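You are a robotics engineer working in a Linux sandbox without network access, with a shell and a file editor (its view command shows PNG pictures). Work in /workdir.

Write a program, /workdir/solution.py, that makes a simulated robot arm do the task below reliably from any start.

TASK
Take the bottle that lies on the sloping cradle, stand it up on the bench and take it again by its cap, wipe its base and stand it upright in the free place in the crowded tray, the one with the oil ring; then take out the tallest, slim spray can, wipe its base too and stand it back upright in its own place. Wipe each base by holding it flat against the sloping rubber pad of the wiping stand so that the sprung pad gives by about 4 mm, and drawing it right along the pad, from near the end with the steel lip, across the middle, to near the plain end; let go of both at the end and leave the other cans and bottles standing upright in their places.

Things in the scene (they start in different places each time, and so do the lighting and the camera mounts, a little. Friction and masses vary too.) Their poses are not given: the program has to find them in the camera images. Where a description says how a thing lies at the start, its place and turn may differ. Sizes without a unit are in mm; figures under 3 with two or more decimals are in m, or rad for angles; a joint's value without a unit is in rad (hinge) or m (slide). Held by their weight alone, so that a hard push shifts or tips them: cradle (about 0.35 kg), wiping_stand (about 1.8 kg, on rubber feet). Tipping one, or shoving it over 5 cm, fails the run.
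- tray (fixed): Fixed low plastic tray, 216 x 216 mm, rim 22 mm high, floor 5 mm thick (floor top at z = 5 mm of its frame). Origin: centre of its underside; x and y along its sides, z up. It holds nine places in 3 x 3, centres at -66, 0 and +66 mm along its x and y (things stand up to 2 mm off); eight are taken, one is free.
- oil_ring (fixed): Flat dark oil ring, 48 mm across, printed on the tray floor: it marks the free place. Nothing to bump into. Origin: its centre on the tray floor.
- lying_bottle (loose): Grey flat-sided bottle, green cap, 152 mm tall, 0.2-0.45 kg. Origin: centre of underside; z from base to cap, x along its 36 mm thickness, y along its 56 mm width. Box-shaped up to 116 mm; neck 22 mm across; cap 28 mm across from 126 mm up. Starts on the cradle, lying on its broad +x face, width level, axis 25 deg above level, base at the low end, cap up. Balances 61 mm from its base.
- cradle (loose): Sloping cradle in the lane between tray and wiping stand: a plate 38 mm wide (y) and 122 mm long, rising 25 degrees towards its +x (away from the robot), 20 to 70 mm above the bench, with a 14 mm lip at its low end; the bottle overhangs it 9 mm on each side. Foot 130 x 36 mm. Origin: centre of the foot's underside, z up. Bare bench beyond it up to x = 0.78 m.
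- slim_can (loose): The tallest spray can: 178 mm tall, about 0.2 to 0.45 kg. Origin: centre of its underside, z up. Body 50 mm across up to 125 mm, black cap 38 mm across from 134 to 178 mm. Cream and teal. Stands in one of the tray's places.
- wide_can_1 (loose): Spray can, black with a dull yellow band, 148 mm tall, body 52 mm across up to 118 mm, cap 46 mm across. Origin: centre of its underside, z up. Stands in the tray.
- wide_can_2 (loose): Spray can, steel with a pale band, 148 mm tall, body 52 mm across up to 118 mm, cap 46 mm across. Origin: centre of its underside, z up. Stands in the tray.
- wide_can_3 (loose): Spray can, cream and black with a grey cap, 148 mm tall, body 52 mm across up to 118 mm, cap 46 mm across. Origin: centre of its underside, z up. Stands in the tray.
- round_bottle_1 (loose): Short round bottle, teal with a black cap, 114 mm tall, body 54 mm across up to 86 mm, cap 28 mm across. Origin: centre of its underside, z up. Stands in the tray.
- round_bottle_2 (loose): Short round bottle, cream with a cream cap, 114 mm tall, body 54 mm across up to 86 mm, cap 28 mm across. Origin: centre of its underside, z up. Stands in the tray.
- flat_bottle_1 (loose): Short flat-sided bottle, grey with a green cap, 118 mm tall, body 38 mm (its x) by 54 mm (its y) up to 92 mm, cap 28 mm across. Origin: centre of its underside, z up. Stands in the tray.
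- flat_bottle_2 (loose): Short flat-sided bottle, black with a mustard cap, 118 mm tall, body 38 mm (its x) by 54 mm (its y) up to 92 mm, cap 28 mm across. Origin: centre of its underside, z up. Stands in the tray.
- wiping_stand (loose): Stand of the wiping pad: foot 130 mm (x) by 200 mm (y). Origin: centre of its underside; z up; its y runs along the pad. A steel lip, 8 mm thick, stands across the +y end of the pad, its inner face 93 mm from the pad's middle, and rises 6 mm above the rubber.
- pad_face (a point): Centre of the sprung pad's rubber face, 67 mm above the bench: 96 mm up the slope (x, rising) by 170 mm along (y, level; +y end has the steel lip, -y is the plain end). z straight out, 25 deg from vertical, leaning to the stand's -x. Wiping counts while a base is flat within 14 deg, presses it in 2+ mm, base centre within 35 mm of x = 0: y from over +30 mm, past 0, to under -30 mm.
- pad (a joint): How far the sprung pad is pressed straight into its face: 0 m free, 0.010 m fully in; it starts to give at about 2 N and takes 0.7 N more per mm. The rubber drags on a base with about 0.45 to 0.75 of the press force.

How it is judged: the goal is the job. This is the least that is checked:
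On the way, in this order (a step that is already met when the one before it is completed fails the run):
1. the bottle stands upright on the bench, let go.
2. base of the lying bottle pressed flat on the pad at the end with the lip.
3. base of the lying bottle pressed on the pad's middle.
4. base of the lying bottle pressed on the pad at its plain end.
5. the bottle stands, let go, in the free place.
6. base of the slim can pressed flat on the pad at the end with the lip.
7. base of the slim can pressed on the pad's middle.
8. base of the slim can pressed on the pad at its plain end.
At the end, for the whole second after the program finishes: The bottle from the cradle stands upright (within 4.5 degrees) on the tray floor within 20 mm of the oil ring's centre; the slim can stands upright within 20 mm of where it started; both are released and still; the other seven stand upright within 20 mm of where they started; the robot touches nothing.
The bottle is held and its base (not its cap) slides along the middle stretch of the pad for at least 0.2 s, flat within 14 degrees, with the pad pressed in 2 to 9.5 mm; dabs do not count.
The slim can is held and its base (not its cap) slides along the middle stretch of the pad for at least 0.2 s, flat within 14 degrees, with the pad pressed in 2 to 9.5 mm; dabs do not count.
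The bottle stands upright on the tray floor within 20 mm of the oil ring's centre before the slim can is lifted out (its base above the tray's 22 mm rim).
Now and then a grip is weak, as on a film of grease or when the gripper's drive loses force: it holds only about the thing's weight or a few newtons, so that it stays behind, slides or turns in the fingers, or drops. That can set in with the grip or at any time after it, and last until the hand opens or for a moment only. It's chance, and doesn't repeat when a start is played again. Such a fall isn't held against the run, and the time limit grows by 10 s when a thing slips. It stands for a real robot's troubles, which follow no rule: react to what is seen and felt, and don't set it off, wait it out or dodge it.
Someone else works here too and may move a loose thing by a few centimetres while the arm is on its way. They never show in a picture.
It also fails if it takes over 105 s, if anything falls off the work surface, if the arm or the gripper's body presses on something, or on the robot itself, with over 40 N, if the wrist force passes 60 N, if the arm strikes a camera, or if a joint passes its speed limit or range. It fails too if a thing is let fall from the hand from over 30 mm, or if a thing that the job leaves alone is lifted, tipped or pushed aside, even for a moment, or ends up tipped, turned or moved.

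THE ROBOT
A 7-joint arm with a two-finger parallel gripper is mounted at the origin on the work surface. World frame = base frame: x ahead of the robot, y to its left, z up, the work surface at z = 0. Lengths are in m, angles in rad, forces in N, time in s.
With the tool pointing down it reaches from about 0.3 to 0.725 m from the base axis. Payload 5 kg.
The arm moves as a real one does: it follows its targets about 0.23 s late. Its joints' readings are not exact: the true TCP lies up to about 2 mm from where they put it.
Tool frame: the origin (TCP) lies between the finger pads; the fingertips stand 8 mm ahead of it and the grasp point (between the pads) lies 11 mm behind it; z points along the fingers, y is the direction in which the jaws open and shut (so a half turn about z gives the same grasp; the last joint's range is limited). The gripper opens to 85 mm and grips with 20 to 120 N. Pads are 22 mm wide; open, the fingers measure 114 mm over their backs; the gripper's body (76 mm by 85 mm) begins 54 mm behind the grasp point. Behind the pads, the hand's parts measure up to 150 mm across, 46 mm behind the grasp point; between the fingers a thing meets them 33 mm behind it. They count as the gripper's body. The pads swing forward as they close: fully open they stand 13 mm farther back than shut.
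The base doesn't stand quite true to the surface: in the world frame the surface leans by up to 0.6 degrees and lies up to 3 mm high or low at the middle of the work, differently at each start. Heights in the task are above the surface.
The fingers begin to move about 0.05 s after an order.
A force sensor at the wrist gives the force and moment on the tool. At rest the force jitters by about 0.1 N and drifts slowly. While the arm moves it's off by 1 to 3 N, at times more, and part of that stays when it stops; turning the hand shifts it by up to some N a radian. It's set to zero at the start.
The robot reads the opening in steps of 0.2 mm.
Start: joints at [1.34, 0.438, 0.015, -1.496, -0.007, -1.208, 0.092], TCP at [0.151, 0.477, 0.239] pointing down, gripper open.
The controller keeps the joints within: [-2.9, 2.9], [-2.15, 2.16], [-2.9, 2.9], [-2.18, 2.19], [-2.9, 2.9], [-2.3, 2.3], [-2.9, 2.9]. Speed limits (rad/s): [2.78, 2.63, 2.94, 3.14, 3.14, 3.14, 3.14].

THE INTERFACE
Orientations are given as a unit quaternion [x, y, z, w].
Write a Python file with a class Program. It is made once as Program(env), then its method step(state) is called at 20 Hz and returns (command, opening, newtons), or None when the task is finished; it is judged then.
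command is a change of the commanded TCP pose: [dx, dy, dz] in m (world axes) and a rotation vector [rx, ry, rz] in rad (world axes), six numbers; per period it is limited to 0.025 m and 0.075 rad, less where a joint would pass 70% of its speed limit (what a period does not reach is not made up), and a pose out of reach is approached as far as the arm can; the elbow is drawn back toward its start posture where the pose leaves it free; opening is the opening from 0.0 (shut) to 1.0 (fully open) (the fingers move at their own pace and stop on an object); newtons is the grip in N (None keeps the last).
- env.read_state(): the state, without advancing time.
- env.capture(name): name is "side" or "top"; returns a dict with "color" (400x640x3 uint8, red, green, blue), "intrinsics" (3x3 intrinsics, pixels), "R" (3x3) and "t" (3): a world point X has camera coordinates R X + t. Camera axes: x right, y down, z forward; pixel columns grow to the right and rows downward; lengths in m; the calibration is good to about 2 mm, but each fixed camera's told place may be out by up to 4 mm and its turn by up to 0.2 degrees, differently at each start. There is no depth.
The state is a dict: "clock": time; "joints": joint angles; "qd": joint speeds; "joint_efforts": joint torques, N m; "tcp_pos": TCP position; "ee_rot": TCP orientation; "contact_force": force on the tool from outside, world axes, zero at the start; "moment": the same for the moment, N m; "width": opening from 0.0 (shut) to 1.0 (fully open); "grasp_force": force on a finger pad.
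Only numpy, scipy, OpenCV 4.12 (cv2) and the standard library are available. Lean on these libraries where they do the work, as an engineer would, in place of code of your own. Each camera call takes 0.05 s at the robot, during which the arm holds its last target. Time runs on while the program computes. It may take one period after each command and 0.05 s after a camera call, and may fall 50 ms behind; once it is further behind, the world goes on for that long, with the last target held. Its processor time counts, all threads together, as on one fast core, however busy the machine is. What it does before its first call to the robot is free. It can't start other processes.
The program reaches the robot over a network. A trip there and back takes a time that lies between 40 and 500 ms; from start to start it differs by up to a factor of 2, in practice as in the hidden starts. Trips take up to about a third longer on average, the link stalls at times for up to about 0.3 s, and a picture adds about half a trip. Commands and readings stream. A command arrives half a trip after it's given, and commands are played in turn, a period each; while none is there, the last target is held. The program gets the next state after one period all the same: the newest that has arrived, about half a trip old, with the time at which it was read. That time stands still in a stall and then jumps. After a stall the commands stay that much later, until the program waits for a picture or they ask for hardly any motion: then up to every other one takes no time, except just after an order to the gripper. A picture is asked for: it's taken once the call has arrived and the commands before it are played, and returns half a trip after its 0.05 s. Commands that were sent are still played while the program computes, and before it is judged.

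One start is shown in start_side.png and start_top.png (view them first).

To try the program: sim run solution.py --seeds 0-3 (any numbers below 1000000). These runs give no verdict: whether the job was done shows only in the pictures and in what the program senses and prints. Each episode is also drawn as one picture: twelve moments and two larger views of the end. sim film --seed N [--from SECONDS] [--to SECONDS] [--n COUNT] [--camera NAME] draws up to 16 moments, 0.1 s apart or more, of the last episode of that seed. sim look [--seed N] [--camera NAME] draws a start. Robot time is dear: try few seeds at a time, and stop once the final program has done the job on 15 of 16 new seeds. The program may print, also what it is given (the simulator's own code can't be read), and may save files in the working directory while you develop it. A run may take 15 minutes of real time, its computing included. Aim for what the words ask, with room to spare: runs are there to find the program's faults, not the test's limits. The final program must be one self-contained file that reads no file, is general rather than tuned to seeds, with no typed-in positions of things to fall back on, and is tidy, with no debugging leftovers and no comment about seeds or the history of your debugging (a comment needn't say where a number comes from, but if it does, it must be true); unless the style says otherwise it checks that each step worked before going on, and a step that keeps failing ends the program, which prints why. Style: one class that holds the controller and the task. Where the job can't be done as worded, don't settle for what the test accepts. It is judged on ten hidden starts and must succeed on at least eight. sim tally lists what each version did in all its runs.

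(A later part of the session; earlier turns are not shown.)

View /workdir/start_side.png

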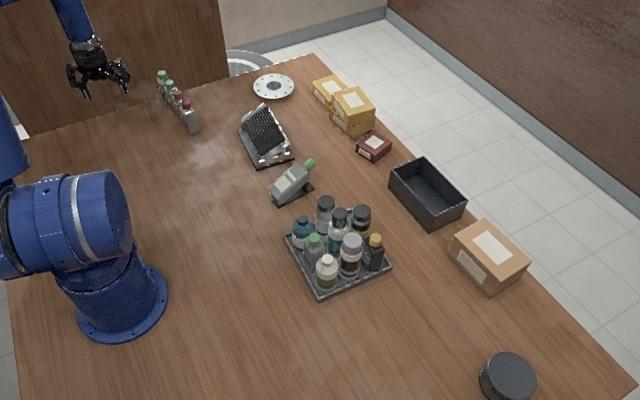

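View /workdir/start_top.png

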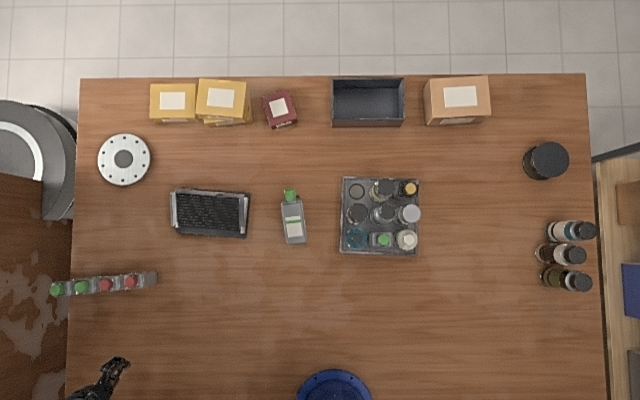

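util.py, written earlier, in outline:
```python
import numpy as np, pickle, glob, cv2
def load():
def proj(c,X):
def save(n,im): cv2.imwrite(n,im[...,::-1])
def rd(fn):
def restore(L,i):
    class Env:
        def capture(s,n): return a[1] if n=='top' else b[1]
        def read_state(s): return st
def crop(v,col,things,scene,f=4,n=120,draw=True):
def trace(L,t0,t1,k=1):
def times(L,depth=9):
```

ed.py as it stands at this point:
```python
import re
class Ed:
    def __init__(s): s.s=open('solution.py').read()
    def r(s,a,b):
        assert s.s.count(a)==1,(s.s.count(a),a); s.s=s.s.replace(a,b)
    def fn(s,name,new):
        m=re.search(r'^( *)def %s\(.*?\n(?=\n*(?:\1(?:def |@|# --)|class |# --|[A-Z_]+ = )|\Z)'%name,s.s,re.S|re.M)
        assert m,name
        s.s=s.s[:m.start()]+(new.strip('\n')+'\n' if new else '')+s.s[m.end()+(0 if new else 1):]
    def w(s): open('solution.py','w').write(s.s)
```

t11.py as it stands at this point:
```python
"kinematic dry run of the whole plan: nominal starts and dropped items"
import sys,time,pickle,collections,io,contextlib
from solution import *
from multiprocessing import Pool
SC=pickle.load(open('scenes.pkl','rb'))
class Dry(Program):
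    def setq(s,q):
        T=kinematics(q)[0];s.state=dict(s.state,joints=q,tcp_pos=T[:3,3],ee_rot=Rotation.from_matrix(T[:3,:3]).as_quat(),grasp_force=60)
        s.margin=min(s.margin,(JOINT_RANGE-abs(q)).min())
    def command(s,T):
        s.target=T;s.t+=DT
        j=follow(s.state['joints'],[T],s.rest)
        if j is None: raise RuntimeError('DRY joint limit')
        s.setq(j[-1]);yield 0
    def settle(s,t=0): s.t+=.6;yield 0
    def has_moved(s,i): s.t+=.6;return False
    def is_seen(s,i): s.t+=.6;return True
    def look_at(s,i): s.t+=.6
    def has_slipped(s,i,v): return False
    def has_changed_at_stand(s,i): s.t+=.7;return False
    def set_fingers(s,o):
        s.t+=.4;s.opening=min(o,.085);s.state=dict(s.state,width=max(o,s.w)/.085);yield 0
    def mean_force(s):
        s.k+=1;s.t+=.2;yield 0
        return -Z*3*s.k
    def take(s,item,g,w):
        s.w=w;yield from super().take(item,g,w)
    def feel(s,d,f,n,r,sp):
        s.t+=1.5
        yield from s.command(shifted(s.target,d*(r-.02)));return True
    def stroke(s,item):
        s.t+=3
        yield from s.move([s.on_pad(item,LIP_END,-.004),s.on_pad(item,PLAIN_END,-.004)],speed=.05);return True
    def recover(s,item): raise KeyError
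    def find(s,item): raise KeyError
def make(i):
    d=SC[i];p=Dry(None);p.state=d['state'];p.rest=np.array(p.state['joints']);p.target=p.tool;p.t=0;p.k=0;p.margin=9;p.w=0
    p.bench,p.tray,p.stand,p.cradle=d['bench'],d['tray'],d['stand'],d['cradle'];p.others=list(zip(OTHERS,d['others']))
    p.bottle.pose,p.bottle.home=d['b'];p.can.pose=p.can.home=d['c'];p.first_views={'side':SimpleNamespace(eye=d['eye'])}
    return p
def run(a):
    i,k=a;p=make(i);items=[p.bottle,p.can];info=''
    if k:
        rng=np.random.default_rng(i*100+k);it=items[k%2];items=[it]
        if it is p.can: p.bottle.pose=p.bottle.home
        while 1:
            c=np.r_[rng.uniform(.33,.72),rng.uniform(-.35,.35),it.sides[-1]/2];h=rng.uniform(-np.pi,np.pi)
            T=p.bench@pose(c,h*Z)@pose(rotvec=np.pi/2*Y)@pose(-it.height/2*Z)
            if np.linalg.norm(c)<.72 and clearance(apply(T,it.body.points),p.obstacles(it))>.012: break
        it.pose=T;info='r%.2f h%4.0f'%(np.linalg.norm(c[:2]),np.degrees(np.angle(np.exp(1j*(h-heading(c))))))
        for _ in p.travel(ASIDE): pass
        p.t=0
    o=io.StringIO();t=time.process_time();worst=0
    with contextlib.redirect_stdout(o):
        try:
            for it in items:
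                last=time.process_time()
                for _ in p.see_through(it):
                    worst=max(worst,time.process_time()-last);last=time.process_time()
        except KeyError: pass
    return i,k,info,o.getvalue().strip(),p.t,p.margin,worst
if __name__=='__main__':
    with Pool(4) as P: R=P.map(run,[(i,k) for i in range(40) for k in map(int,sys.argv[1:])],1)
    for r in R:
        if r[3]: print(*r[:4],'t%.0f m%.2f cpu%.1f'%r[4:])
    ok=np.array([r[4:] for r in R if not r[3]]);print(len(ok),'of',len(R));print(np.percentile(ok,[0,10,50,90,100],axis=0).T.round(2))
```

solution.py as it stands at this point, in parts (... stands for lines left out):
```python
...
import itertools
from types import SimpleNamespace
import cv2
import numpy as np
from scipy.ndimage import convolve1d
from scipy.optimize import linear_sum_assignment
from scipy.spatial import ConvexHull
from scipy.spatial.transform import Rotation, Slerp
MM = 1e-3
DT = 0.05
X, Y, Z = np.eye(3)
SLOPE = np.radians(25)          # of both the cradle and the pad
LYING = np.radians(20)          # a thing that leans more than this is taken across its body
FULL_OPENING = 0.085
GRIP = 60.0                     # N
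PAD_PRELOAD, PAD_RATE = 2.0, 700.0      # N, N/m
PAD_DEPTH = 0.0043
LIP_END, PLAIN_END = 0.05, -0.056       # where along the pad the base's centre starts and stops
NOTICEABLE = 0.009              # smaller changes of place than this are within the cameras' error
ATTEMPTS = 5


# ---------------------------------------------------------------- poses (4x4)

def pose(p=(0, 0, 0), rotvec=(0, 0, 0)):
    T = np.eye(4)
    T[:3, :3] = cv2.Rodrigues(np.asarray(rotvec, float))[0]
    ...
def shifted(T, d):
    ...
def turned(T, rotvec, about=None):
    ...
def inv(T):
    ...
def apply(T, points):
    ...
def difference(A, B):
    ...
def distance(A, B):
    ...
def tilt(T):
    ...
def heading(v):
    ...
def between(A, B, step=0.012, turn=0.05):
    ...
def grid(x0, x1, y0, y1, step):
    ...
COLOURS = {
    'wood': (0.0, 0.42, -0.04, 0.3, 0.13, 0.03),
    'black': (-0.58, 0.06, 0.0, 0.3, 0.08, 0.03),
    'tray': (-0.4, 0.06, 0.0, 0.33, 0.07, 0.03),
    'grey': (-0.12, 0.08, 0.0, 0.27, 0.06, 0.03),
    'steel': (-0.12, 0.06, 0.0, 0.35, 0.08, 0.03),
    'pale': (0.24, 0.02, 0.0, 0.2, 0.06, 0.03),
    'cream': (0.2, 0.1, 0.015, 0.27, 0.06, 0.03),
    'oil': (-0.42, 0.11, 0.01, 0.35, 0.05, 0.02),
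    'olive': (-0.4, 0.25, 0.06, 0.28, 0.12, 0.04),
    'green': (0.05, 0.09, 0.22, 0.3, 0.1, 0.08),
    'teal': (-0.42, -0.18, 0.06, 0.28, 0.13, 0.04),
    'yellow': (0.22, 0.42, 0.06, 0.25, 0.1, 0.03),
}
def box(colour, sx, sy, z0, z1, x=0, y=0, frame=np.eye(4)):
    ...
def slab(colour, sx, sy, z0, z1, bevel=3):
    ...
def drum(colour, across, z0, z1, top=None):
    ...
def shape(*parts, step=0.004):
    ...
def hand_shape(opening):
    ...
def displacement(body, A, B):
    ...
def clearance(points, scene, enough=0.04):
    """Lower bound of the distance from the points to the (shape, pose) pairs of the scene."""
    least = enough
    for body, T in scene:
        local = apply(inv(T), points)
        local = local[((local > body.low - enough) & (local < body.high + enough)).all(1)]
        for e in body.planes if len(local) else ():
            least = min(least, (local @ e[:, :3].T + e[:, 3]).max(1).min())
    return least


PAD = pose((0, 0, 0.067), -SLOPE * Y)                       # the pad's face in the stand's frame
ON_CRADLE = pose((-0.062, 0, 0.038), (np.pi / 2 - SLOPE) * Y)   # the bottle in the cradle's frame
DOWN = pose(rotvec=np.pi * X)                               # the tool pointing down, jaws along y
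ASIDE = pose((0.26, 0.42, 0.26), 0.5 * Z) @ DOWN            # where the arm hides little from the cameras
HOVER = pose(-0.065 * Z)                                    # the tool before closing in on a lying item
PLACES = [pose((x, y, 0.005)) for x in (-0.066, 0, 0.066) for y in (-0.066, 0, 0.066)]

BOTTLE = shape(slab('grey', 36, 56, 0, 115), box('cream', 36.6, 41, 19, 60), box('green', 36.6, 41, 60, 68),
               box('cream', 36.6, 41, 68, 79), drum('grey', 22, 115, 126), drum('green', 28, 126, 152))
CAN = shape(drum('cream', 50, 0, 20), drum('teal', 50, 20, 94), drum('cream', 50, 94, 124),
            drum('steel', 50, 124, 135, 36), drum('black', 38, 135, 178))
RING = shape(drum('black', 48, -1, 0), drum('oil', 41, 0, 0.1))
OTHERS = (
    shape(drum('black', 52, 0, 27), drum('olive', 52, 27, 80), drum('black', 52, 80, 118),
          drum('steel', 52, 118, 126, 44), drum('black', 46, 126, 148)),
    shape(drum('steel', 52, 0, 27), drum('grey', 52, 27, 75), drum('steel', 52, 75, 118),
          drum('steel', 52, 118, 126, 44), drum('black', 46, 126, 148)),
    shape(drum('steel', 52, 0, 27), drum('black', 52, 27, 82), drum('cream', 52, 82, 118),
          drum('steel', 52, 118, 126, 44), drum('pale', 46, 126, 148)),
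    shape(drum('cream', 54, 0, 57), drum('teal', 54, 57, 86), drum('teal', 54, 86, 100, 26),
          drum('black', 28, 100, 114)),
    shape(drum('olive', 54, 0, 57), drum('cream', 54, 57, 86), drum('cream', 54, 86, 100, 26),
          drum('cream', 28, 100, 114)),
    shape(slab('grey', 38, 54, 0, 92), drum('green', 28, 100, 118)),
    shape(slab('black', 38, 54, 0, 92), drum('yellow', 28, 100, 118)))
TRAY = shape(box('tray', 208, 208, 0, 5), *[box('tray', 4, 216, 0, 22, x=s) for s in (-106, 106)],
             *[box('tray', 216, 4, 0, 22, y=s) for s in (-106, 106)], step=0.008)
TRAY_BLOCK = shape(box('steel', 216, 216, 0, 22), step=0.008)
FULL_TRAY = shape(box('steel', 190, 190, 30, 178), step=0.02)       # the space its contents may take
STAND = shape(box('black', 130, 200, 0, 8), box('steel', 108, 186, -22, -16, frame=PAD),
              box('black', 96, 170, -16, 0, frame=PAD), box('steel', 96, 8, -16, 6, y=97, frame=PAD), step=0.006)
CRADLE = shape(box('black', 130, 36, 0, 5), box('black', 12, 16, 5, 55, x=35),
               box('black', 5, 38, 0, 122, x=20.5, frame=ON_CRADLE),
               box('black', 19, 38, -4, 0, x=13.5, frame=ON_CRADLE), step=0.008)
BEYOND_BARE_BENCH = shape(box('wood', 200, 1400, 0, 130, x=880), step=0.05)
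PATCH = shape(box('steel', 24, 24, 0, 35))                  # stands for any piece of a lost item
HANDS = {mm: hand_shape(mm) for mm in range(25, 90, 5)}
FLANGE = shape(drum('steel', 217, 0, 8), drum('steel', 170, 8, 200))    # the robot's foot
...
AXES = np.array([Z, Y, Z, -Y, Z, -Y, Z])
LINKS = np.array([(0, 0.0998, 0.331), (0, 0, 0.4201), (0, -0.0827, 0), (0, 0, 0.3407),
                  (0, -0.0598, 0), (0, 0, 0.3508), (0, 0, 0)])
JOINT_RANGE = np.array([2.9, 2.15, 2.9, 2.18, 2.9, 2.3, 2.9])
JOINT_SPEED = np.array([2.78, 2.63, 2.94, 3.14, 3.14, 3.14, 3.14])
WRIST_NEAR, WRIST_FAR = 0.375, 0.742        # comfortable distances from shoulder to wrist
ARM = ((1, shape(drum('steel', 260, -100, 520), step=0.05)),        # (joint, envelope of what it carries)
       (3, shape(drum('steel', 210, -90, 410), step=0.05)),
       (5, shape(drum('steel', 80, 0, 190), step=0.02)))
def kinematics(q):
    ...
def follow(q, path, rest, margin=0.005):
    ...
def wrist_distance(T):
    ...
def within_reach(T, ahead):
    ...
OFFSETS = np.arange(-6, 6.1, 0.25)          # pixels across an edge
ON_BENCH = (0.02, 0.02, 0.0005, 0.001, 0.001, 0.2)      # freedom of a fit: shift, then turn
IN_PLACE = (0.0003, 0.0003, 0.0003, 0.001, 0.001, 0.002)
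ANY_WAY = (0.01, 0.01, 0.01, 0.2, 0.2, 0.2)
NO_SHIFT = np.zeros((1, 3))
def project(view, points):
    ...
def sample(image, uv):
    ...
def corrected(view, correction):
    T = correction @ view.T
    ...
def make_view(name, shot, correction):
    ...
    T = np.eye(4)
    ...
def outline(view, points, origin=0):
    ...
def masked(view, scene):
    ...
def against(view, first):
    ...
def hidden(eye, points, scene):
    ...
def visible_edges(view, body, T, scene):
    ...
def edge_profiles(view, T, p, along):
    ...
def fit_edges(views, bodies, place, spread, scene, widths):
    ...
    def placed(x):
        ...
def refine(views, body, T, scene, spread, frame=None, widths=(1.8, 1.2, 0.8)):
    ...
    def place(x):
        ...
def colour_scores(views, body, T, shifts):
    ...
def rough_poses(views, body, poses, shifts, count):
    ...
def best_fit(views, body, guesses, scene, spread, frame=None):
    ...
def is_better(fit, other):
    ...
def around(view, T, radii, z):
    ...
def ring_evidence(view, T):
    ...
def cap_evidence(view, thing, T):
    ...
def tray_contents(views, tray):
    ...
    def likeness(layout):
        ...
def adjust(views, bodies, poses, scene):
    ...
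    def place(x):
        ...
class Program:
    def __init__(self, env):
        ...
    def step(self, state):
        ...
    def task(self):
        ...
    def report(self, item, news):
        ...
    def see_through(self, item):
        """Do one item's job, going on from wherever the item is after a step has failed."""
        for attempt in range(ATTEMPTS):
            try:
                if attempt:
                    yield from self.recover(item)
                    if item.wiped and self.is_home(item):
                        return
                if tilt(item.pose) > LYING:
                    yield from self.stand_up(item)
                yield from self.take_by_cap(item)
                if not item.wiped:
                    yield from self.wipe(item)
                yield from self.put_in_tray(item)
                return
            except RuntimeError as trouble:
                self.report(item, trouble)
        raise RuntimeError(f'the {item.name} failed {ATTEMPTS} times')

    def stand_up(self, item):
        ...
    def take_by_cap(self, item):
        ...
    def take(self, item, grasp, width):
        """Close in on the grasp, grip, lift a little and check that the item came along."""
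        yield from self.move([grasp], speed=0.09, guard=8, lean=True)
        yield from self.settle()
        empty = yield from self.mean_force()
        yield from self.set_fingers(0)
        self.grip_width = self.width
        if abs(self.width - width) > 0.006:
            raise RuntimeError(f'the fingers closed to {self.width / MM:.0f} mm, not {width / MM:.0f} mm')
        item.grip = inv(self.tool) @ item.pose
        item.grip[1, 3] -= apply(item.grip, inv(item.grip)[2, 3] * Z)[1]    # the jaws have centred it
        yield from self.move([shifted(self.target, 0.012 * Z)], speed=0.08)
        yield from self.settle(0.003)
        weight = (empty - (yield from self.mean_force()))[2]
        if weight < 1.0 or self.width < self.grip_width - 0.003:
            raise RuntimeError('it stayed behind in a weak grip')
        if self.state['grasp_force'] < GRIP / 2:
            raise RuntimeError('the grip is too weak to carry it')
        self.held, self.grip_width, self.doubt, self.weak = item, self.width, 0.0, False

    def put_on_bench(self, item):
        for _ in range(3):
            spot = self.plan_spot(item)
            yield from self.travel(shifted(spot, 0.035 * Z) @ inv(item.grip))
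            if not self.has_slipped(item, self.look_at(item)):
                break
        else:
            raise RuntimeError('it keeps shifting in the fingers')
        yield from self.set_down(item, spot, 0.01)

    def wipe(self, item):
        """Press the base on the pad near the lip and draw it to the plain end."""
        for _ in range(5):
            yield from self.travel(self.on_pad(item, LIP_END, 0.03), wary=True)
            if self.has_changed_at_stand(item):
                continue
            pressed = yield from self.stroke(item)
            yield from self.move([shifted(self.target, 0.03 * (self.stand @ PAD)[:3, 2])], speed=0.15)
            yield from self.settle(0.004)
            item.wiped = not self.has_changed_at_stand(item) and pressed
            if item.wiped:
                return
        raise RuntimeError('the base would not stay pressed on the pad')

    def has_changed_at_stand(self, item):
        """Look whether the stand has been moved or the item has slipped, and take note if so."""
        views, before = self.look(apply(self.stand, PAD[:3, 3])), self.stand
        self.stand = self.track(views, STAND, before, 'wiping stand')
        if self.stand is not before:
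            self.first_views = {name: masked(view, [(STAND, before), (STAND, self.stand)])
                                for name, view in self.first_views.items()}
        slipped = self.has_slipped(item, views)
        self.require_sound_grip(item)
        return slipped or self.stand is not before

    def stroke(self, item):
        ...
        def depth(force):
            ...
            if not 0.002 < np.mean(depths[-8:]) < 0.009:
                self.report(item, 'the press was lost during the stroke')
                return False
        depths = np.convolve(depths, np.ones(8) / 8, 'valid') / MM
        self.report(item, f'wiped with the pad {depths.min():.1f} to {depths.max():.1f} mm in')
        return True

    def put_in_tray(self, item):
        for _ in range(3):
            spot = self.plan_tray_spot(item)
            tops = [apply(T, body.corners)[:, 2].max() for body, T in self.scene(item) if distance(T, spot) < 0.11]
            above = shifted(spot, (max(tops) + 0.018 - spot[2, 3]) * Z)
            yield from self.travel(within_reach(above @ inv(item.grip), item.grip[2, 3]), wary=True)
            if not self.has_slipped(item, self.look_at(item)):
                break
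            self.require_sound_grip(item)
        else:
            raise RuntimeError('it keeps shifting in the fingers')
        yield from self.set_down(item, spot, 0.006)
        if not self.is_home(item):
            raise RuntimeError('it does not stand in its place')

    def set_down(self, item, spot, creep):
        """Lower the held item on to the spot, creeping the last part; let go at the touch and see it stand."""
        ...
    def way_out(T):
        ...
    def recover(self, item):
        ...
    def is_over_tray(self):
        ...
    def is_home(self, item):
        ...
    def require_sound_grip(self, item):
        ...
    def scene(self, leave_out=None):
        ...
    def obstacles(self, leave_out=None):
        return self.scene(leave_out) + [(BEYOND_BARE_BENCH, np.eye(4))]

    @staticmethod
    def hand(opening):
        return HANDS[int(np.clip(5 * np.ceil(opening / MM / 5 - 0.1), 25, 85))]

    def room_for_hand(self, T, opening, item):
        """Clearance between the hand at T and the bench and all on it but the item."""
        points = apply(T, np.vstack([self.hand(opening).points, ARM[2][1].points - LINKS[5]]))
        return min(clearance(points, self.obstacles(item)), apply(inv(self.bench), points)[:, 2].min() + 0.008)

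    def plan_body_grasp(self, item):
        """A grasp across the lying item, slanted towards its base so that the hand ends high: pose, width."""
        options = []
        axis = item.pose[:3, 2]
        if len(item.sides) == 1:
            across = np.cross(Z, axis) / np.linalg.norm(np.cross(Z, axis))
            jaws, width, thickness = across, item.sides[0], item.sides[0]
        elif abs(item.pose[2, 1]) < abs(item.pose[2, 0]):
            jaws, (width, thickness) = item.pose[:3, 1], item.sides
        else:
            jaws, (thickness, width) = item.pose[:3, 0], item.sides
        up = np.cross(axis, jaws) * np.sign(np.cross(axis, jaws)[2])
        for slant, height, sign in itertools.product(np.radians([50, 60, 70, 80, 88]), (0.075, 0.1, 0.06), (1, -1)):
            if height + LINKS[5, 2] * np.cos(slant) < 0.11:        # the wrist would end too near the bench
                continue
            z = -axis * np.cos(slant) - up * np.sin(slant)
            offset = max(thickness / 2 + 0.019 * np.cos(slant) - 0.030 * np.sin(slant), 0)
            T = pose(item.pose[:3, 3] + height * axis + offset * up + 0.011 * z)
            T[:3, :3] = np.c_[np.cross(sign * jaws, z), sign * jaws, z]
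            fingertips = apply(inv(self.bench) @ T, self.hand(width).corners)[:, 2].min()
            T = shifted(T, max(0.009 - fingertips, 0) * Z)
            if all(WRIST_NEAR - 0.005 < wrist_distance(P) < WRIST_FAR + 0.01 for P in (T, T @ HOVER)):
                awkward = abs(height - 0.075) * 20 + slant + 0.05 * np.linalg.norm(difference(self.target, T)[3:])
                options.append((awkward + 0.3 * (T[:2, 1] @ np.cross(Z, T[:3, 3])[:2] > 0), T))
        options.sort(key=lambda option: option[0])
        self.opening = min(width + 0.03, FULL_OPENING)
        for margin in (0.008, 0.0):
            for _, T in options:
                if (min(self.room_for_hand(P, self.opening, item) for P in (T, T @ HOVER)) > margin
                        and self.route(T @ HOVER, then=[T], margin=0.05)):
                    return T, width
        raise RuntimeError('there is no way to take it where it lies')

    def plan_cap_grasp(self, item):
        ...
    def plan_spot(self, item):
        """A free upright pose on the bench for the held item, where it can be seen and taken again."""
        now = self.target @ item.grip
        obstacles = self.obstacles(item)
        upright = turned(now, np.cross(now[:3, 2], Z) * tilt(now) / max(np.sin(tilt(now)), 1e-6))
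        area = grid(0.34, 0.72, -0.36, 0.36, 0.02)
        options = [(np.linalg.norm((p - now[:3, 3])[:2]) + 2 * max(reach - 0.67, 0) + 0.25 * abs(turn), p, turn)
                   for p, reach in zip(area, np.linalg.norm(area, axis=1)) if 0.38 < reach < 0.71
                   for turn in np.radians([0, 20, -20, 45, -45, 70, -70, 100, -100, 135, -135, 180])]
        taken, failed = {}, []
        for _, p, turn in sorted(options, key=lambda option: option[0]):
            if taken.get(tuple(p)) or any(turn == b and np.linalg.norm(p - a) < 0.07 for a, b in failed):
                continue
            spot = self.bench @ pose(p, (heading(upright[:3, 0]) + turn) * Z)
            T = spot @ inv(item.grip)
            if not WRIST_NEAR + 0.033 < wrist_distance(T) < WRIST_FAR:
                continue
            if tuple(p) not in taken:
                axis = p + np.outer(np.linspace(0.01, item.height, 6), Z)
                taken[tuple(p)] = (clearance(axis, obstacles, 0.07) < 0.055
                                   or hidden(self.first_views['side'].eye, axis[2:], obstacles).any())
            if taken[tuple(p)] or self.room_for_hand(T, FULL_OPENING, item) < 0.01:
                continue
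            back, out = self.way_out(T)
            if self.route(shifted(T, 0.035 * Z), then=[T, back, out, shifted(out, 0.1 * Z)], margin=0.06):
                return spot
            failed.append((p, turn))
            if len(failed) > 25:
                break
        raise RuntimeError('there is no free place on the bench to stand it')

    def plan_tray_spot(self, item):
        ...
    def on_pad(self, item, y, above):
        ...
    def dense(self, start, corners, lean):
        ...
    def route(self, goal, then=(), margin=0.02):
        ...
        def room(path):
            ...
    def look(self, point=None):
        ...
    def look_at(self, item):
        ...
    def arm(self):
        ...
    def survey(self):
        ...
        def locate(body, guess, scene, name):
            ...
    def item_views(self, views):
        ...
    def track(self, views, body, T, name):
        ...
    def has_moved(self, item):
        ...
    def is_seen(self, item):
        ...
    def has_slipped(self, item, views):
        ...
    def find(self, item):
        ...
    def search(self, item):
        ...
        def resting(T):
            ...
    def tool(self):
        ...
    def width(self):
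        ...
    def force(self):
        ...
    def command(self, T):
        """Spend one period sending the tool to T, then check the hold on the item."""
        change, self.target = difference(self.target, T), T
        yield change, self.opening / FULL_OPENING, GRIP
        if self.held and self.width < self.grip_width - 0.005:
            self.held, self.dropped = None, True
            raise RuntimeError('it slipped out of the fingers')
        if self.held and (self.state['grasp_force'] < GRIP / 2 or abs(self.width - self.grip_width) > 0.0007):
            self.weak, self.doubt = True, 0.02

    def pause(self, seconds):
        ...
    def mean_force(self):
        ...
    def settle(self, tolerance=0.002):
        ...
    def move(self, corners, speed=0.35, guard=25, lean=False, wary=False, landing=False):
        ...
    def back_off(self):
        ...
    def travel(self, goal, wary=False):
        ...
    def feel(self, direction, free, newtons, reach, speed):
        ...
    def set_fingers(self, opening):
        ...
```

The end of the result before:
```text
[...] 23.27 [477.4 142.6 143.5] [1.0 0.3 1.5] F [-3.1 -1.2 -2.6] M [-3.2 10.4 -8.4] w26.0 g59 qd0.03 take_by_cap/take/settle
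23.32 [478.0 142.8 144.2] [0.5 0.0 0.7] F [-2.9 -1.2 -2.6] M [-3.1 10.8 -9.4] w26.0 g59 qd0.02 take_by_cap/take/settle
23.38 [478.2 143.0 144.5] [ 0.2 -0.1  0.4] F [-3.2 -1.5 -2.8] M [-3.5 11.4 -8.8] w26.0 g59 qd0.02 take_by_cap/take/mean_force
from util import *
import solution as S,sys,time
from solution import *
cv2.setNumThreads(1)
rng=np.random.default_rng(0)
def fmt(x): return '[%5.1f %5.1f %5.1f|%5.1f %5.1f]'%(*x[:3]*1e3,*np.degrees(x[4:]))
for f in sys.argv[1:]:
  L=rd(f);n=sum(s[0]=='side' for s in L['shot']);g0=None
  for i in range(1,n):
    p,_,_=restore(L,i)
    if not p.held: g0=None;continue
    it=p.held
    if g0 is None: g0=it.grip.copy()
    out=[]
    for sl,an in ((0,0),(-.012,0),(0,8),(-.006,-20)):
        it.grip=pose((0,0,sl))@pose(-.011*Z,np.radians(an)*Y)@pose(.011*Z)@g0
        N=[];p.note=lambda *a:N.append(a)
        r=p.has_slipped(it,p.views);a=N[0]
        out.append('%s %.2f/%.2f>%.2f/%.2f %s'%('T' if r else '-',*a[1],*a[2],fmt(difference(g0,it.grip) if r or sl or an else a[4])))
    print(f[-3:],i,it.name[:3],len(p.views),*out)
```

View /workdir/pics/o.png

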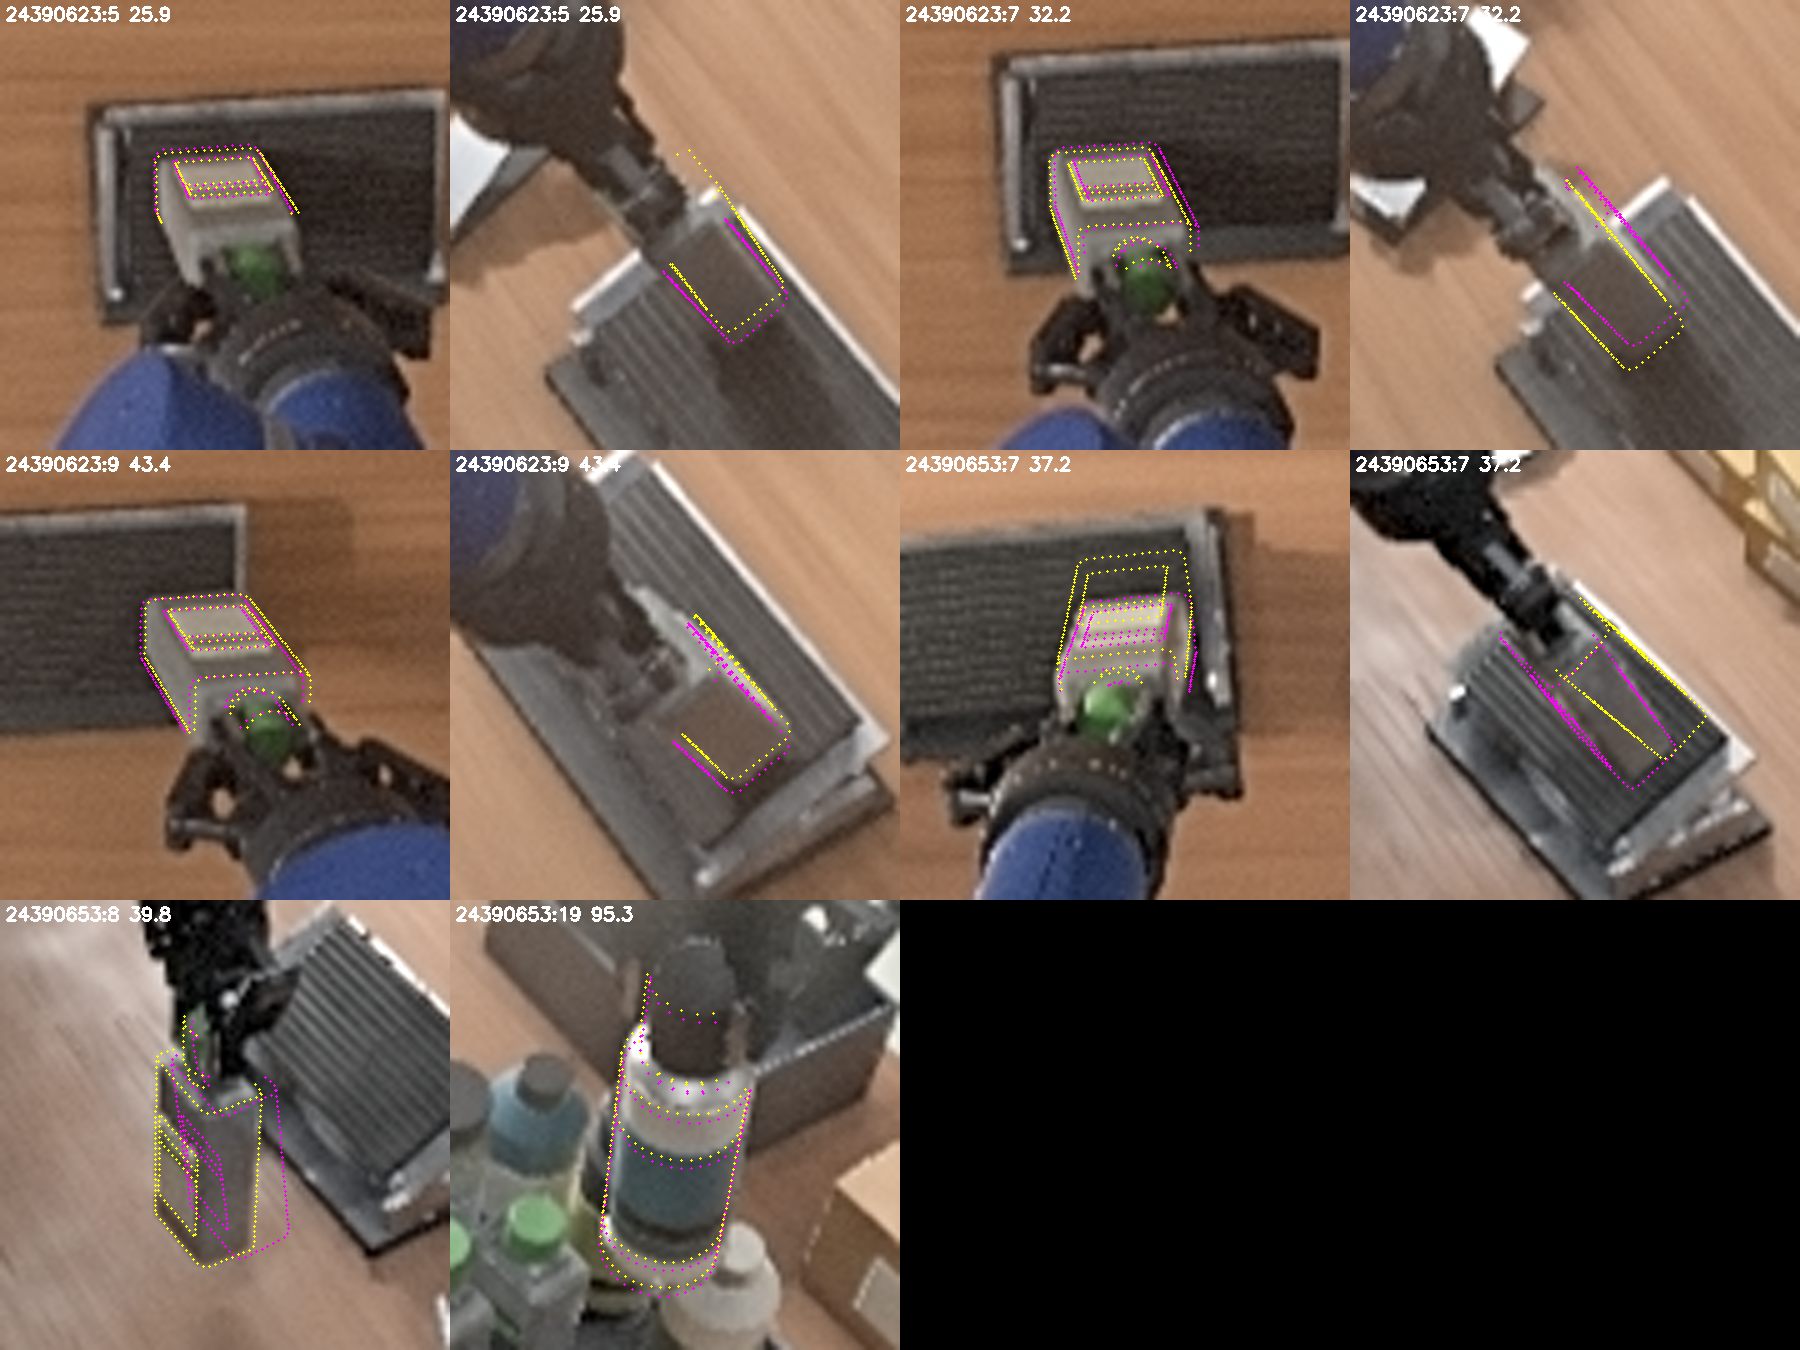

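```bash
cd /workdir && export OPENBLAS_NUM_THREADS=1; cat > t14.py <<'E'
from util import *
import solution as S,sys,glob
from solution import *
from multiprocessing import Pool
cv2.setNumThreads(1)
CASES=((0,0),(-.014,0),(0,7),(0,-7),(0,14),(0,-14),(-.004,24),(-.004,-24))
def job(f):
  L=rd(f);ks=[s for s in L['shot'] if s[0]=='side'];g0=None;R=[]
  for i in range(1,len(ks)):
    p,_,_=restore(L,i)
    if not p.held: g0=None;continue
    it=p.held
    if g0 is None: g0=it.grip.copy()
    if f.endswith('21816753.pkl') and 25<p.state['clock']<30: continue
    if i+1<len(ks) and abs(ks[i+1][4]['stand']-p.stand).max()>1e-4:
        b=p.stand;p.stand=ks[i+1][4]['stand'];p.first_views={n:masked(v,[(STAND,b),(STAND,p.stand)]) for n,v in p.first_views.items()}
    where='pad' if tilt(p.tool@g0)>.2 else 'tray' if p.is_over_tray() else 'bench'
    for c,(sl,an) in enumerate(CASES):
        it.grip=pose((0,0,sl))@pose(-.011*Z,np.radians(an)*Y)@pose(.011*Z)@g0
        N=[];old=S.best_fit
        def bf(*a,**k): r=old(*a,**k);N.append(r);return r
        S.best_fit=bf;p.has_slipped(it,p.views);S.best_fit=old
        s,o=N[0],N[-1];d=difference(inv(p.tool)@s[0],inv(p.tool)@o[0])
        R.append((f[-12:-4],i,it.name[:3],where,len(p.views),c,s[1],s[2],o[1],o[2],d[0]*1e3,d[2]*1e3,np.degrees(d[4]),displacement(it.body,p.tool@g0,o[0])*1e3))
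  return R
if __name__=='__main__':
    fs=[f for f in sorted(glob.glob('logs/r*.pkl')) if int(f[6:-4])>21100000 and f[6:-4] not in('22420746','23551305')]
    with Pool(4) as P: R=sum(P.map(job,fs,1),[])
    pickle.dump(R,open('slip.pkl','wb'))
E
time python3 t14.py; cat > t15.py <<'E'
import pickle,numpy as np
R=pickle.load(open('slip.pkl','rb'))
print('no slip, biggest gains')
for r in sorted([r for r in R if r[5]==0 and r[13]>8],key=lambda r:r[6]+r[7]-r[8]-r[9])[:25]: print(*r[:5],'%.2f %.2f > %.2f %.2f  x%.0f z%.0f a%.0f d%.0f'%r[6:])
np.set_printoptions(precision=2,suppress=True)
for w in ('bench','pad','tray'):
  for it in ('bot','sli'):
    for c in range(8):
        A=np.array([r[6:] for r in R if r[3]==w and r[2]==it and r[5]==c])
        if len(A): print(w,it,c,len(A),'edge',np.percentile(A[:,2]-A[:,0],[0,10,50,100]),'col',np.percentile(A[:,3]-A[:,1],[0,10,50,100]),'sum',np.percentile(A[:,2]-A[:,0]+A[:,3]-A[:,1],[0,10,50,100]),'err',np.percentile(A[:,7],[50,90,100]).round())
E
python3 t15.py
```

```text
Still running in the background as job /tmp/bash_jobs.1000/7d6c718e544f (pid 21526).
```

```bash
cd /workdir; ps aux | grep t14 | head; cat /tmp/bash_jobs.1000/7d6c718e544f/stderr | tail; free -g; ls -la logs
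```

```text
agent    21558  0.0  0.0   4320  2684 ?        S    09:37   0:00 grep t14
               total        used        free      shared  buff/cache   available
Mem:               7           6           1           0           0           1
Swap:              0           0           0
total 436824
drwxr-xr-x 2 agent agent     4096 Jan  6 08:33 .
drwxr-xr-x 5 agent agent     4096 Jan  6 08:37 ..
-rw-r--r-- 1 agent agent  8193384 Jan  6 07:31 r20609833.pkl
-rw-r--r-- 1 agent agent 11382993 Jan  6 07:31 r20610148.pkl
-rw-r--r-- 1 agent agent 23089487 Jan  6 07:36 r20783366.pkl
-rw-r--r-- 1 agent agent 35817071 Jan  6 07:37 r20783473.pkl
-rw-r--r-- 1 agent agent 24857006 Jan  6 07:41 r21190380.pkl
-rw-r--r-- 1 agent agent 10714344 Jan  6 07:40 r21190410.pkl
-rw-r--r-- 1 agent agent 19088835 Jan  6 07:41 r21190415.pkl
-rw-r--r-- 1 agent agent 20764974 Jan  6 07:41 r21190436.pkl
-rw-r--r-- 1 agent agent 17581160 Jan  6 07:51 r21816568.pkl
-rw-r--r-- 1 agent agent 20782993 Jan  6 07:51 r21816704.pkl
-rw-r--r-- 1 agent agent 38190114 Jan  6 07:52 r21816740.pkl
-rw-r--r-- 1 agent agent 23403121 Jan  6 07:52 r21816753.pkl
-rw-r--r-- 1 agent agent 16226992 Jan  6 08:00 r22322372.pkl
-rw-r--r-- 1 agent agent 20001360 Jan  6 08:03 r22420746.pkl
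-rw-r--r-- 1 agent agent 27307776 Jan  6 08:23 r23550678.pkl
-rw-r--r-- 1 agent agent 12269705 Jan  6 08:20 r23551305.pkl
-rw-r--r-- 1 agent agent 47261048 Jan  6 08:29 r23954963.pkl
-rw-r--r-- 1 agent agent 26339199 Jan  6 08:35 r24390623.pkl
-rw-r--r-- 1 agent agent 17472942 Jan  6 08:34 r24390652.pkl
-rw-r--r-- 1 agent agent 26493347 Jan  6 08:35 r24390653.pkl
```

```bash
cd /workdir && kill -- -$(cat /tmp/bash_jobs.1000/7d6c718e544f/pid); sleep 1; export OPENBLAS_NUM_THREADS=1; sed -i 's/^    p,_,_=restore(L,i)/    import gc;p=None;gc.collect();p,_,_=restore(L,i)/' t14.py; timeout 900 python3 t14.py; cat > t15.py <<'E'
import pickle,numpy as np
R=pickle.load(open('slip.pkl','rb'))
print('no slip, biggest gains')
for r in sorted([r for r in R if r[5]==0 and r[13]>8],key=lambda r:r[6]+r[7]-r[8]-r[9])[:25]: print(*r[:5],'%.2f %.2f > %.2f %.2f  x%.0f z%.0f a%.0f d%.0f'%r[6:])
np.set_printoptions(precision=2,suppress=True)
for w in ('bench','pad','tray'):
  for it in ('bot','sli'):
    for c in range(8):
        A=np.array([r[6:] for r in R if r[3]==w and r[2]==it and r[5]==c])
        if len(A): print(w,it,c,len(A),'edge',np.percentile(A[:,2]-A[:,0],[0,10,50,100]),'col',np.percentile(A[:,3]-A[:,1],[0,10,50,100]),'sum',np.percentile(A[:,2]-A[:,0]+A[:,3]-A[:,1],[0,10,50,100]),'err',np.percentile(A[:,7],[50,90,100]).round())
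E
python3 t15.py
```

```text
no slip, biggest gains
21190380 7 bot bench 1 0.15 0.04 > 0.43 0.17  x12 z-3 a2 d12
21190380 8 bot bench 1 0.19 0.14 > 0.39 0.18  x18 z-11 a5 d21
21816704 6 bot pad 2 0.26 0.14 > 0.47 0.17  x-8 z0 a-4 d9
23954963 29 bot tray 1 0.27 0.30 > 0.36 0.35  x2 z-8 a-1 d9
24390623 5 bot pad 2 0.24 -0.03 > 0.36 -0.02  x1 z-11 a-3 d14
23954963 27 bot pad 2 0.38 0.17 > 0.41 0.26  x5 z-9 a2 d10
23550678 16 sli bench 2 0.29 0.06 > 0.41 0.05  x-4 z10 a-7 d12
21190380 6 bot pad 2 0.27 0.07 > 0.32 0.12  x-2 z14 a-6 d20
24390653 7 bot pad 2 0.29 0.06 > 0.44 0.01  x25 z-3 a8 d25
24390623 7 bot pad 2 0.33 0.00 > 0.40 0.01  x-10 z2 a-5 d11
24390623 11 bot pad 2 0.36 0.04 > 0.40 0.07  x-4 z-1 a-5 d8
23954963 5 bot pad 2 0.43 0.22 > 0.46 0.26  x-0 z-10 a-1 d10
24390623 12 bot tray 1 0.30 0.40 > 0.37 0.40  x-2 z-5 a-3 d9
21190410 5 bot pad 2 0.31 0.18 > 0.33 0.23  x1 z-9 a1 d10
23550678 17 sli bench 2 0.30 0.05 > 0.35 0.06  x0 z8 a-5 d8
21816568 5 bot pad 2 0.30 0.18 > 0.31 0.22  x-1 z-8 a1 d9
21816740 17 bot bench 1 0.20 0.26 > 0.22 0.29  x-2 z-13 a-0 d13
24390623 6 bot pad 2 0.36 0.01 > 0.40 0.02  x-8 z2 a-5 d9
24390653 9 bot bench 1 0.33 0.23 > 0.36 0.25  x-1 z-10 a-1 d10
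21816753 11 bot pad 2 0.29 0.06 > 0.33 0.06  x3 z-11 a-2 d13
21190380 15 bot tray 1 0.31 0.13 > 0.34 0.15  x2 z-6 a3 d8
21190380 13 bot pad 2 0.41 0.20 > 0.42 0.22  x1 z-12 a-1 d13
24390623 2 bot bench 2 0.34 0.10 > 0.39 0.09  x-2 z-16 a-8 d17
24390653 5 bot pad 2 0.47 0.10 > 0.48 0.11  x2 z-12 a2 d13
24390652 5 bot pad 2 0.36 0.17 > 0.34 0.18  x2 z-10 a2 d10
bench bot 0 21 edge [0.   0.02 0.07 0.28] col [-0.02 -0.01  0.01  0.12] sum [0.   0.01 0.08 0.4 ] err [ 6. 13. 21.]
bench bot 1 21 edge [0.01 0.02 0.13 0.26] col [0.   0.01 0.03 0.09] sum [0.01 0.05 0.16 0.35] err [ 7. 19. 28.]
bench bot 2 21 edge [-0.03  0.03  0.11  0.29] col [-0.01  0.    0.04  0.15] sum [0.03 0.04 0.13 0.34] err [ 7. 14. 19.]
bench bot 3 21 edge [0.09 0.12 0.17 0.27] col [0.01 0.04 0.08 0.3 ] sum [0.14 0.15 0.26 0.48] err [ 7. 14. 19.]
bench bot 4 21 edge [0.06 0.1  0.19 0.31] col [0.01 0.02 0.07 0.37] sum [0.08 0.18 0.28 0.52] err [ 7. 15. 17.]
bench bot 5 21 edge [0.05 0.14 0.23 0.34] col [-0.    0.09  0.14  0.59] sum [0.04 0.32 0.36 0.83] err [ 8. 13. 17.]
bench bot 6 21 edge [0.13 0.17 0.21 0.29] col [0.08 0.1  0.14 0.55] sum [0.23 0.29 0.37 0.79] err [ 7. 18. 22.]
bench bot 7 21 edge [0.11 0.15 0.26 0.34] col [0.02 0.12 0.21 0.8 ] sum [0.13 0.39 0.45 1.11] err [ 7. 19. 22.]
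bench sli 0 2 edge [0.05 0.05 0.08 0.12] col [-0.01 -0.01  0.    0.01] sum [0.06 0.07 0.09 0.11] err [10. 12. 12.]
bench sli 1 2 edge [0.06 0.07 0.12 0.18] col [0.   0.   0.   0.01] sum [0.06 0.07 0.12 0.19] err [11. 13. 14.]
bench sli 2 2 edge [0.13 0.14 0.16 0.2 ] col [0.05 0.05 0.05 0.05] sum [0.18 0.19 0.21 0.25] err [14. 14. 14.]
bench sli 3 2 edge [0.02 0.02 0.03 0.04] col [-0.01 -0.01 -0.01 -0.  ] sum [0.02 0.02 0.02 0.03] err [11. 13. 13.]
bench sli 4 2 edge [0.16 0.17 0.21 0.27] col [0.09 0.09 0.1  0.11] sum [0.27 0.28 0.31 0.35] err [10. 13. 13.]
bench sli 5 2 edge [0.18 0.18 0.22 0.26] col [0.02 0.02 0.02 0.02] sum [0.19 0.2  0.23 0.28] err [16. 17. 17.]
bench sli 6 2 edge [0.22 0.23 0.26 0.29] col [0.1  0.1  0.11 0.12] sum [0.35 0.35 0.37 0.39] err [13. 13. 13.]
bench sli 7 2 edge [0.18 0.19 0.21 0.24] col [0.05 0.05 0.05 0.05] sum [0.23 0.23 0.26 0.29] err [12. 15. 15.]
pad bot 0 54 edge [-0.03  0.01  0.05  0.21] col [-0.05  0.    0.01  0.09] sum [-0.01  0.01  0.07  0.24] err [ 4. 12. 25.]
pad bot 1 54 edge [-0.03  0.01  0.04  0.17] col [-0.01 -0.    0.01  0.08] sum [-0.02  0.01  0.06  0.2 ] err [10. 17. 30.]
pad bot 2 54 edge [0.02 0.15 0.2  0.36] col [-0.01  0.04  0.06  0.17] sum [0.06 0.2  0.27 0.51] err [ 7. 15. 25.]
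pad bot 3 54 edge [0.12 0.14 0.18 0.38] col [-0.01  0.03  0.05  0.2 ] sum [0.13 0.19 0.26 0.49] err [ 5. 13. 25.]
pad bot 4 54 edge [0.04 0.12 0.23 0.38] col [0.01 0.09 0.2  0.27] sum [0.12 0.3  0.42 0.57] err [ 9. 14. 26.]
pad bot 5 54 edge [0.13 0.21 0.25 0.41] col [0.03 0.07 0.15 0.36] sum [0.25 0.3  0.39 0.73] err [ 9. 12. 26.]
pad bot 6 54 edge [0.14 0.19 0.25 0.36] col [0.16 0.22 0.37 0.51] sum [0.35 0.48 0.6  0.77] err [11. 16. 27.]
pad bot 7 54 edge [0.14 0.22 0.26 0.41] col [0.06 0.12 0.27 0.51] sum [0.26 0.38 0.53 0.77] err [10. 16. 26.]
pad sli 0 24 edge [0.   0.01 0.03 0.08] col [-0.01 -0.    0.    0.02] sum [0.01 0.02 0.03 0.09] err [3. 5. 7.]
pad sli 1 24 edge [0.08 0.1  0.15 0.2 ] col [0.02 0.02 0.04 0.1 ] sum [0.1  0.16 0.18 0.29] err [3. 5. 8.]
pad sli 2 24 edge [0.18 0.23 0.29 0.39] col [0.05 0.07 0.14 0.22] sum [0.26 0.31 0.41 0.59] err [3. 5. 6.]
pad sli 3 24 edge [0.2  0.24 0.28 0.39] col [0.04 0.06 0.13 0.22] sum [0.24 0.31 0.4  0.55] err [3. 5. 7.]
pad sli 4 24 edge [0.26 0.31 0.37 0.44] col [0.11 0.17 0.29 0.43] sum [0.37 0.48 0.67 0.78] err [4. 5. 6.]
pad sli 5 24 edge [0.21 0.32 0.37 0.46] col [0.09 0.12 0.26 0.45] sum [0.29 0.46 0.65 0.84] err [4. 6. 8.]
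pad sli 6 24 edge [0.28 0.32 0.37 0.49] col [0.23 0.31 0.5  0.61] sum [0.51 0.64 0.91 1.03] err [4. 5. 8.]
pad sli 7 24 edge [0.29 0.32 0.37 0.48] col [0.09 0.18 0.35 0.65] sum [0.43 0.5  0.79 1.08] err [3. 5. 8.]
tray bot 0 12 edge [0.   0.01 0.04 0.1 ] col [-0.01  0.    0.03  0.05] sum [0.01 0.03 0.07 0.15] err [7. 9. 9.]
tray bot 1 12 edge [0.02 0.03 0.06 0.13] col [-0.01 -0.    0.02  0.09] sum [0.01 0.06 0.08 0.19] err [ 9. 10. 11.]
tray bot 2 12 edge [0.08 0.11 0.13 0.29] col [0.05 0.08 0.14 0.23] sum [0.19 0.21 0.27 0.44] err [7. 8. 9.]
tray bot 3 12 edge [0.11 0.13 0.2  0.28] col [0.   0.12 0.15 0.33] sum [0.14 0.26 0.35 0.61] err [7. 9. 9.]
tray bot 4 12 edge [0.11 0.15 0.23 0.35] col [0.14 0.19 0.36 0.53] sum [0.29 0.36 0.61 0.82] err [ 8. 10. 12.]
tray bot 5 12 edge [0.13 0.17 0.2  0.33] col [0.09 0.15 0.31 0.46] sum [0.26 0.37 0.52 0.79] err [7. 9. 9.]
tray bot 6 12 edge [0.11 0.14 0.21 0.34] col [0.19 0.25 0.56 0.72] sum [0.43 0.46 0.73 1.03] err [ 7. 10. 11.]
tray bot 7 12 edge [0.06 0.13 0.22 0.34] col [0.22 0.26 0.52 0.75] sum [0.32 0.42 0.74 0.96] err [ 8. 11. 12.]
tray sli 0 10 edge [0.   0.01 0.03 0.17] col [-0.03 -0.01  0.01  0.03] sum [0.   0.   0.04 0.21] err [4. 7. 7.]
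tray sli 1 10 edge [0.05 0.1  0.14 0.19] col [0.01 0.03 0.04 0.13] sum [0.08 0.14 0.21 0.25] err [ 6.  9. 10.]
tray sli 2 10 edge [0.12 0.15 0.23 0.3 ] col [-0.03 -0.02  0.12  0.31] sum [0.13 0.15 0.35 0.6 ] err [5. 7. 7.]
tray sli 3 10 edge [0.19 0.19 0.23 0.33] col [-0.04  0.02  0.1   0.33] sum [0.14 0.25 0.36 0.58] err [4. 5. 8.]
tray sli 4 10 edge [0.25 0.27 0.32 0.38] col [-0.01  0.07  0.24  0.55] sum [0.27 0.44 0.53 0.88] err [4. 7. 8.]
tray sli 5 10 edge [0.22 0.26 0.31 0.36] col [0.06 0.09 0.22 0.54] sum [0.31 0.37 0.56 0.85] err [ 5.  9. 10.]
tray sli 6 10 edge [0.29 0.3  0.32 0.43] col [0.07 0.19 0.39 0.76] sum [0.36 0.51 0.72 1.15] err [4. 8. 9.]
tray sli 7 10 edge [0.26 0.29 0.33 0.39] col [0.22 0.26 0.4  0.85] sum [0.5  0.53 0.74 1.2 ] err [5. 7. 9.]
```

```bash
cd /workdir && export OPENBLAS_NUM_THREADS=1 && cat > e8.py <<'E'
from ed import Ed
import re
e=Ed()
e.fn('has_slipped','''
    def has_turned(self, item, views):
        """Whether the held item has turned between the pads; if so its grip is corrected.

        A slide along its axis shows too poorly to be trusted, and only makes the next landing more careful.
        """
        tool = self.tool
        scene, views = self.scene(item) + self.arm(), self.item_views(views)
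        T, pads = tool @ item.grip, tool @ pose(-0.011 * Z)
        turns = [turned(T, a * tool[:3, 1], pads[:3, 3]) for a in np.radians(np.arange(-60, 61, 6))]
        slides = np.mgrid[-0.008:0.009:0.004, 0:1, -0.012:0.025:0.004].reshape(3, -1).T @ tool[:3, :3].T
        freedom = (0.002, 0.0005, 0.002, 0.002, 0.03, 0.002)
        same = best_fit(views, item.body, [T], scene, IN_PLACE)
        other = best_fit(views, item.body, [T, *rough_poses(views, item.body, turns, slides, 2)], scene, freedom, pads)
        turn, slide = difference(T, other[0])[3:] @ tool[:3, 1], (T - other[0])[:3, 3] @ T[:3, 2]
        self.doubt = max(self.doubt, min(slide - 0.002, 0.012))
        if not (is_better(other, same) if self.weak else is_better(other, same, 0.2) and other[2] > same[2] + 0.03):
            return False
        if abs(turn) > TURNED or slide > 0.01:
            self.weak, self.doubt = True, SLIDE
        if abs(turn) > TURNED:
            item.grip = inv(tool) @ turned(T, turn * tool[:3, 1], pads[:3, 3])
        return abs(turn) > TURNED
''')
e.fn('is_better','''
def is_better(fit, other, by=0.08):
    """Whether a fit is clearly better than another, on edges alone and with colour."""
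    return fit[1] > other[1] + 0.05 and fit[1] + fit[2] > other[1] + other[2] + by
''')
e.r("self.weak, self.doubt = True, 0.02","self.weak, self.doubt = True, SLIDE")
e.r("ATTEMPTS = 5\n","TURNED = np.radians(6)          # and so are smaller turns in the fingers\nSLIDE = 0.02                    # how far an item may slide out of a weak grip and still be held\nATTEMPTS = 5\n")
e.r("            if not self.has_slipped(item, self.look_at(item)):\n                break\n        else:\n            raise RuntimeError('it keeps shifting in the fingers')\n        yield from self.set_down(item, spot, 0.01)",
    "            if not self.has_turned(item, self.look_at(item)):\n                break\n        else:\n            raise RuntimeError('it keeps turning in the fingers')\n        yield from self.set_down(item, spot, 0.01)")
e.fn('has_changed_at_stand','''
    def has_stand_moved(self, item):
        """Look whether the stand has been moved, updating its pose, and check the grip on the item."""
        views, before = self.look(apply(self.stand, PAD[:3, 3])), self.stand
        self.stand = self.track(views, STAND, before, 'wiping stand')
        if self.stand is not before:
            self.first_views = {name: masked(view, [(STAND, before), (STAND, self.stand)])
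                                for name, view in self.first_views.items()}
        if self.has_turned(item, views) or self.weak:
            raise RuntimeError('the grip has weakened')
        return self.stand is not before
''')
e.s=e.s.replace('has_changed_at_stand','has_stand_moved')
e.fn('require_sound_grip','')
e.fn('put_in_tray','''
    def put_in_tray(self, item):
        spot = self.plan_tray_spot(item)
        tops = [apply(T, body.corners)[:, 2].max() for body, T in self.scene(item) if distance(T, spot) < 0.11]
        above = shifted(spot, (max(tops) + SLIDE - spot[2, 3]) * Z)
        yield from self.travel(within_reach(above @ inv(item.grip), item.grip[2, 3]), wary=True)
        if self.has_turned(item, self.look_at(item)):
            raise RuntimeError('it has turned in the fingers')
        yield from self.set_down(item, spot, 0.006)
        if not self.is_home(item):
            raise RuntimeError('it does not stand in its place')
''')
e.r("""        yield from self.set_fingers(0)
""","""        # The pads swing forward as they close; easing up keeps them from ramming the item into its support.
        yield from self.command(shifted(self.target, (max((self.tool - self.target)[2, 3], 0) + 0.002) * Z))
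        yield from self.set_fingers(0)
""")
e.r("shifted(self.target, 0.012 * Z)], speed=0.08)","shifted(self.target, 0.01 * Z)], speed=0.08)")
e.r("""        obstacles = self.obstacles(item)
        upright""","""        obstacles = self.obstacles(item) + [(AROUND_STAND, self.stand)]
        upright""")
e.r("""            if taken[tuple(p)] or self.room_for_hand(T, FULL_OPENING, item) < 0.01:
""","""            if taken[tuple(p)] or self.room_for_hand(T, FULL_OPENING, item, [(AROUND_STAND, self.stand)]) < 0.01:
""")
e.r("def room_for_hand(self, T, opening, item):","def room_for_hand(self, T, opening, item, more=()):")
e.r("""        return min(clearance(points, self.obstacles(item)), apply(inv(self.bench), points)[:, 2].min() + 0.008)""",
"""        above_bench = apply(inv(self.bench), points)[:, 2].min()
        return min(clearance(points, [*self.obstacles(item), *more]), above_bench + 0.008)""")
e.r("CRADLE = shape(","AROUND_STAND = shape(box('black', 180, 250, 0, 90), step=0.02)     # where it may have been pushed to\nCRADLE = shape(")
e.w()
E
python3 e8.py; sed -i 's/has_slipped/has_turned/g; s/has_changed_at_stand/has_stand_moved/' t11.py dbg_tail.py; sed -i "s/    def recover(s,item)/    def report(s,i,n):\n        if not isinstance(n,str): print(n)\n    def recover(s,item)/" t11.py; python3 -m pyflakes solution.py; timeout 600 python3 t11.py 0;timeout 600 python3 t11.py 1 2 | grep -v "no way to take"
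```

```text
40 of 40
[[67.3  68.79 69.6  70.9  71.65]
 [ 0.09  0.13  0.26  0.35  0.42]
 [ 0.28  0.31  0.48  0.67  1.  ]]
71 of 80
[[4.005e+01 4.140e+01 4.230e+01 4.390e+01 4.625e+01]
 [4.000e-02 8.000e-02 1.900e-01 3.500e-01 5.000e-01]
 [2.300e-01 2.500e-01 4.600e-01 9.600e-01 1.720e+00]]
```

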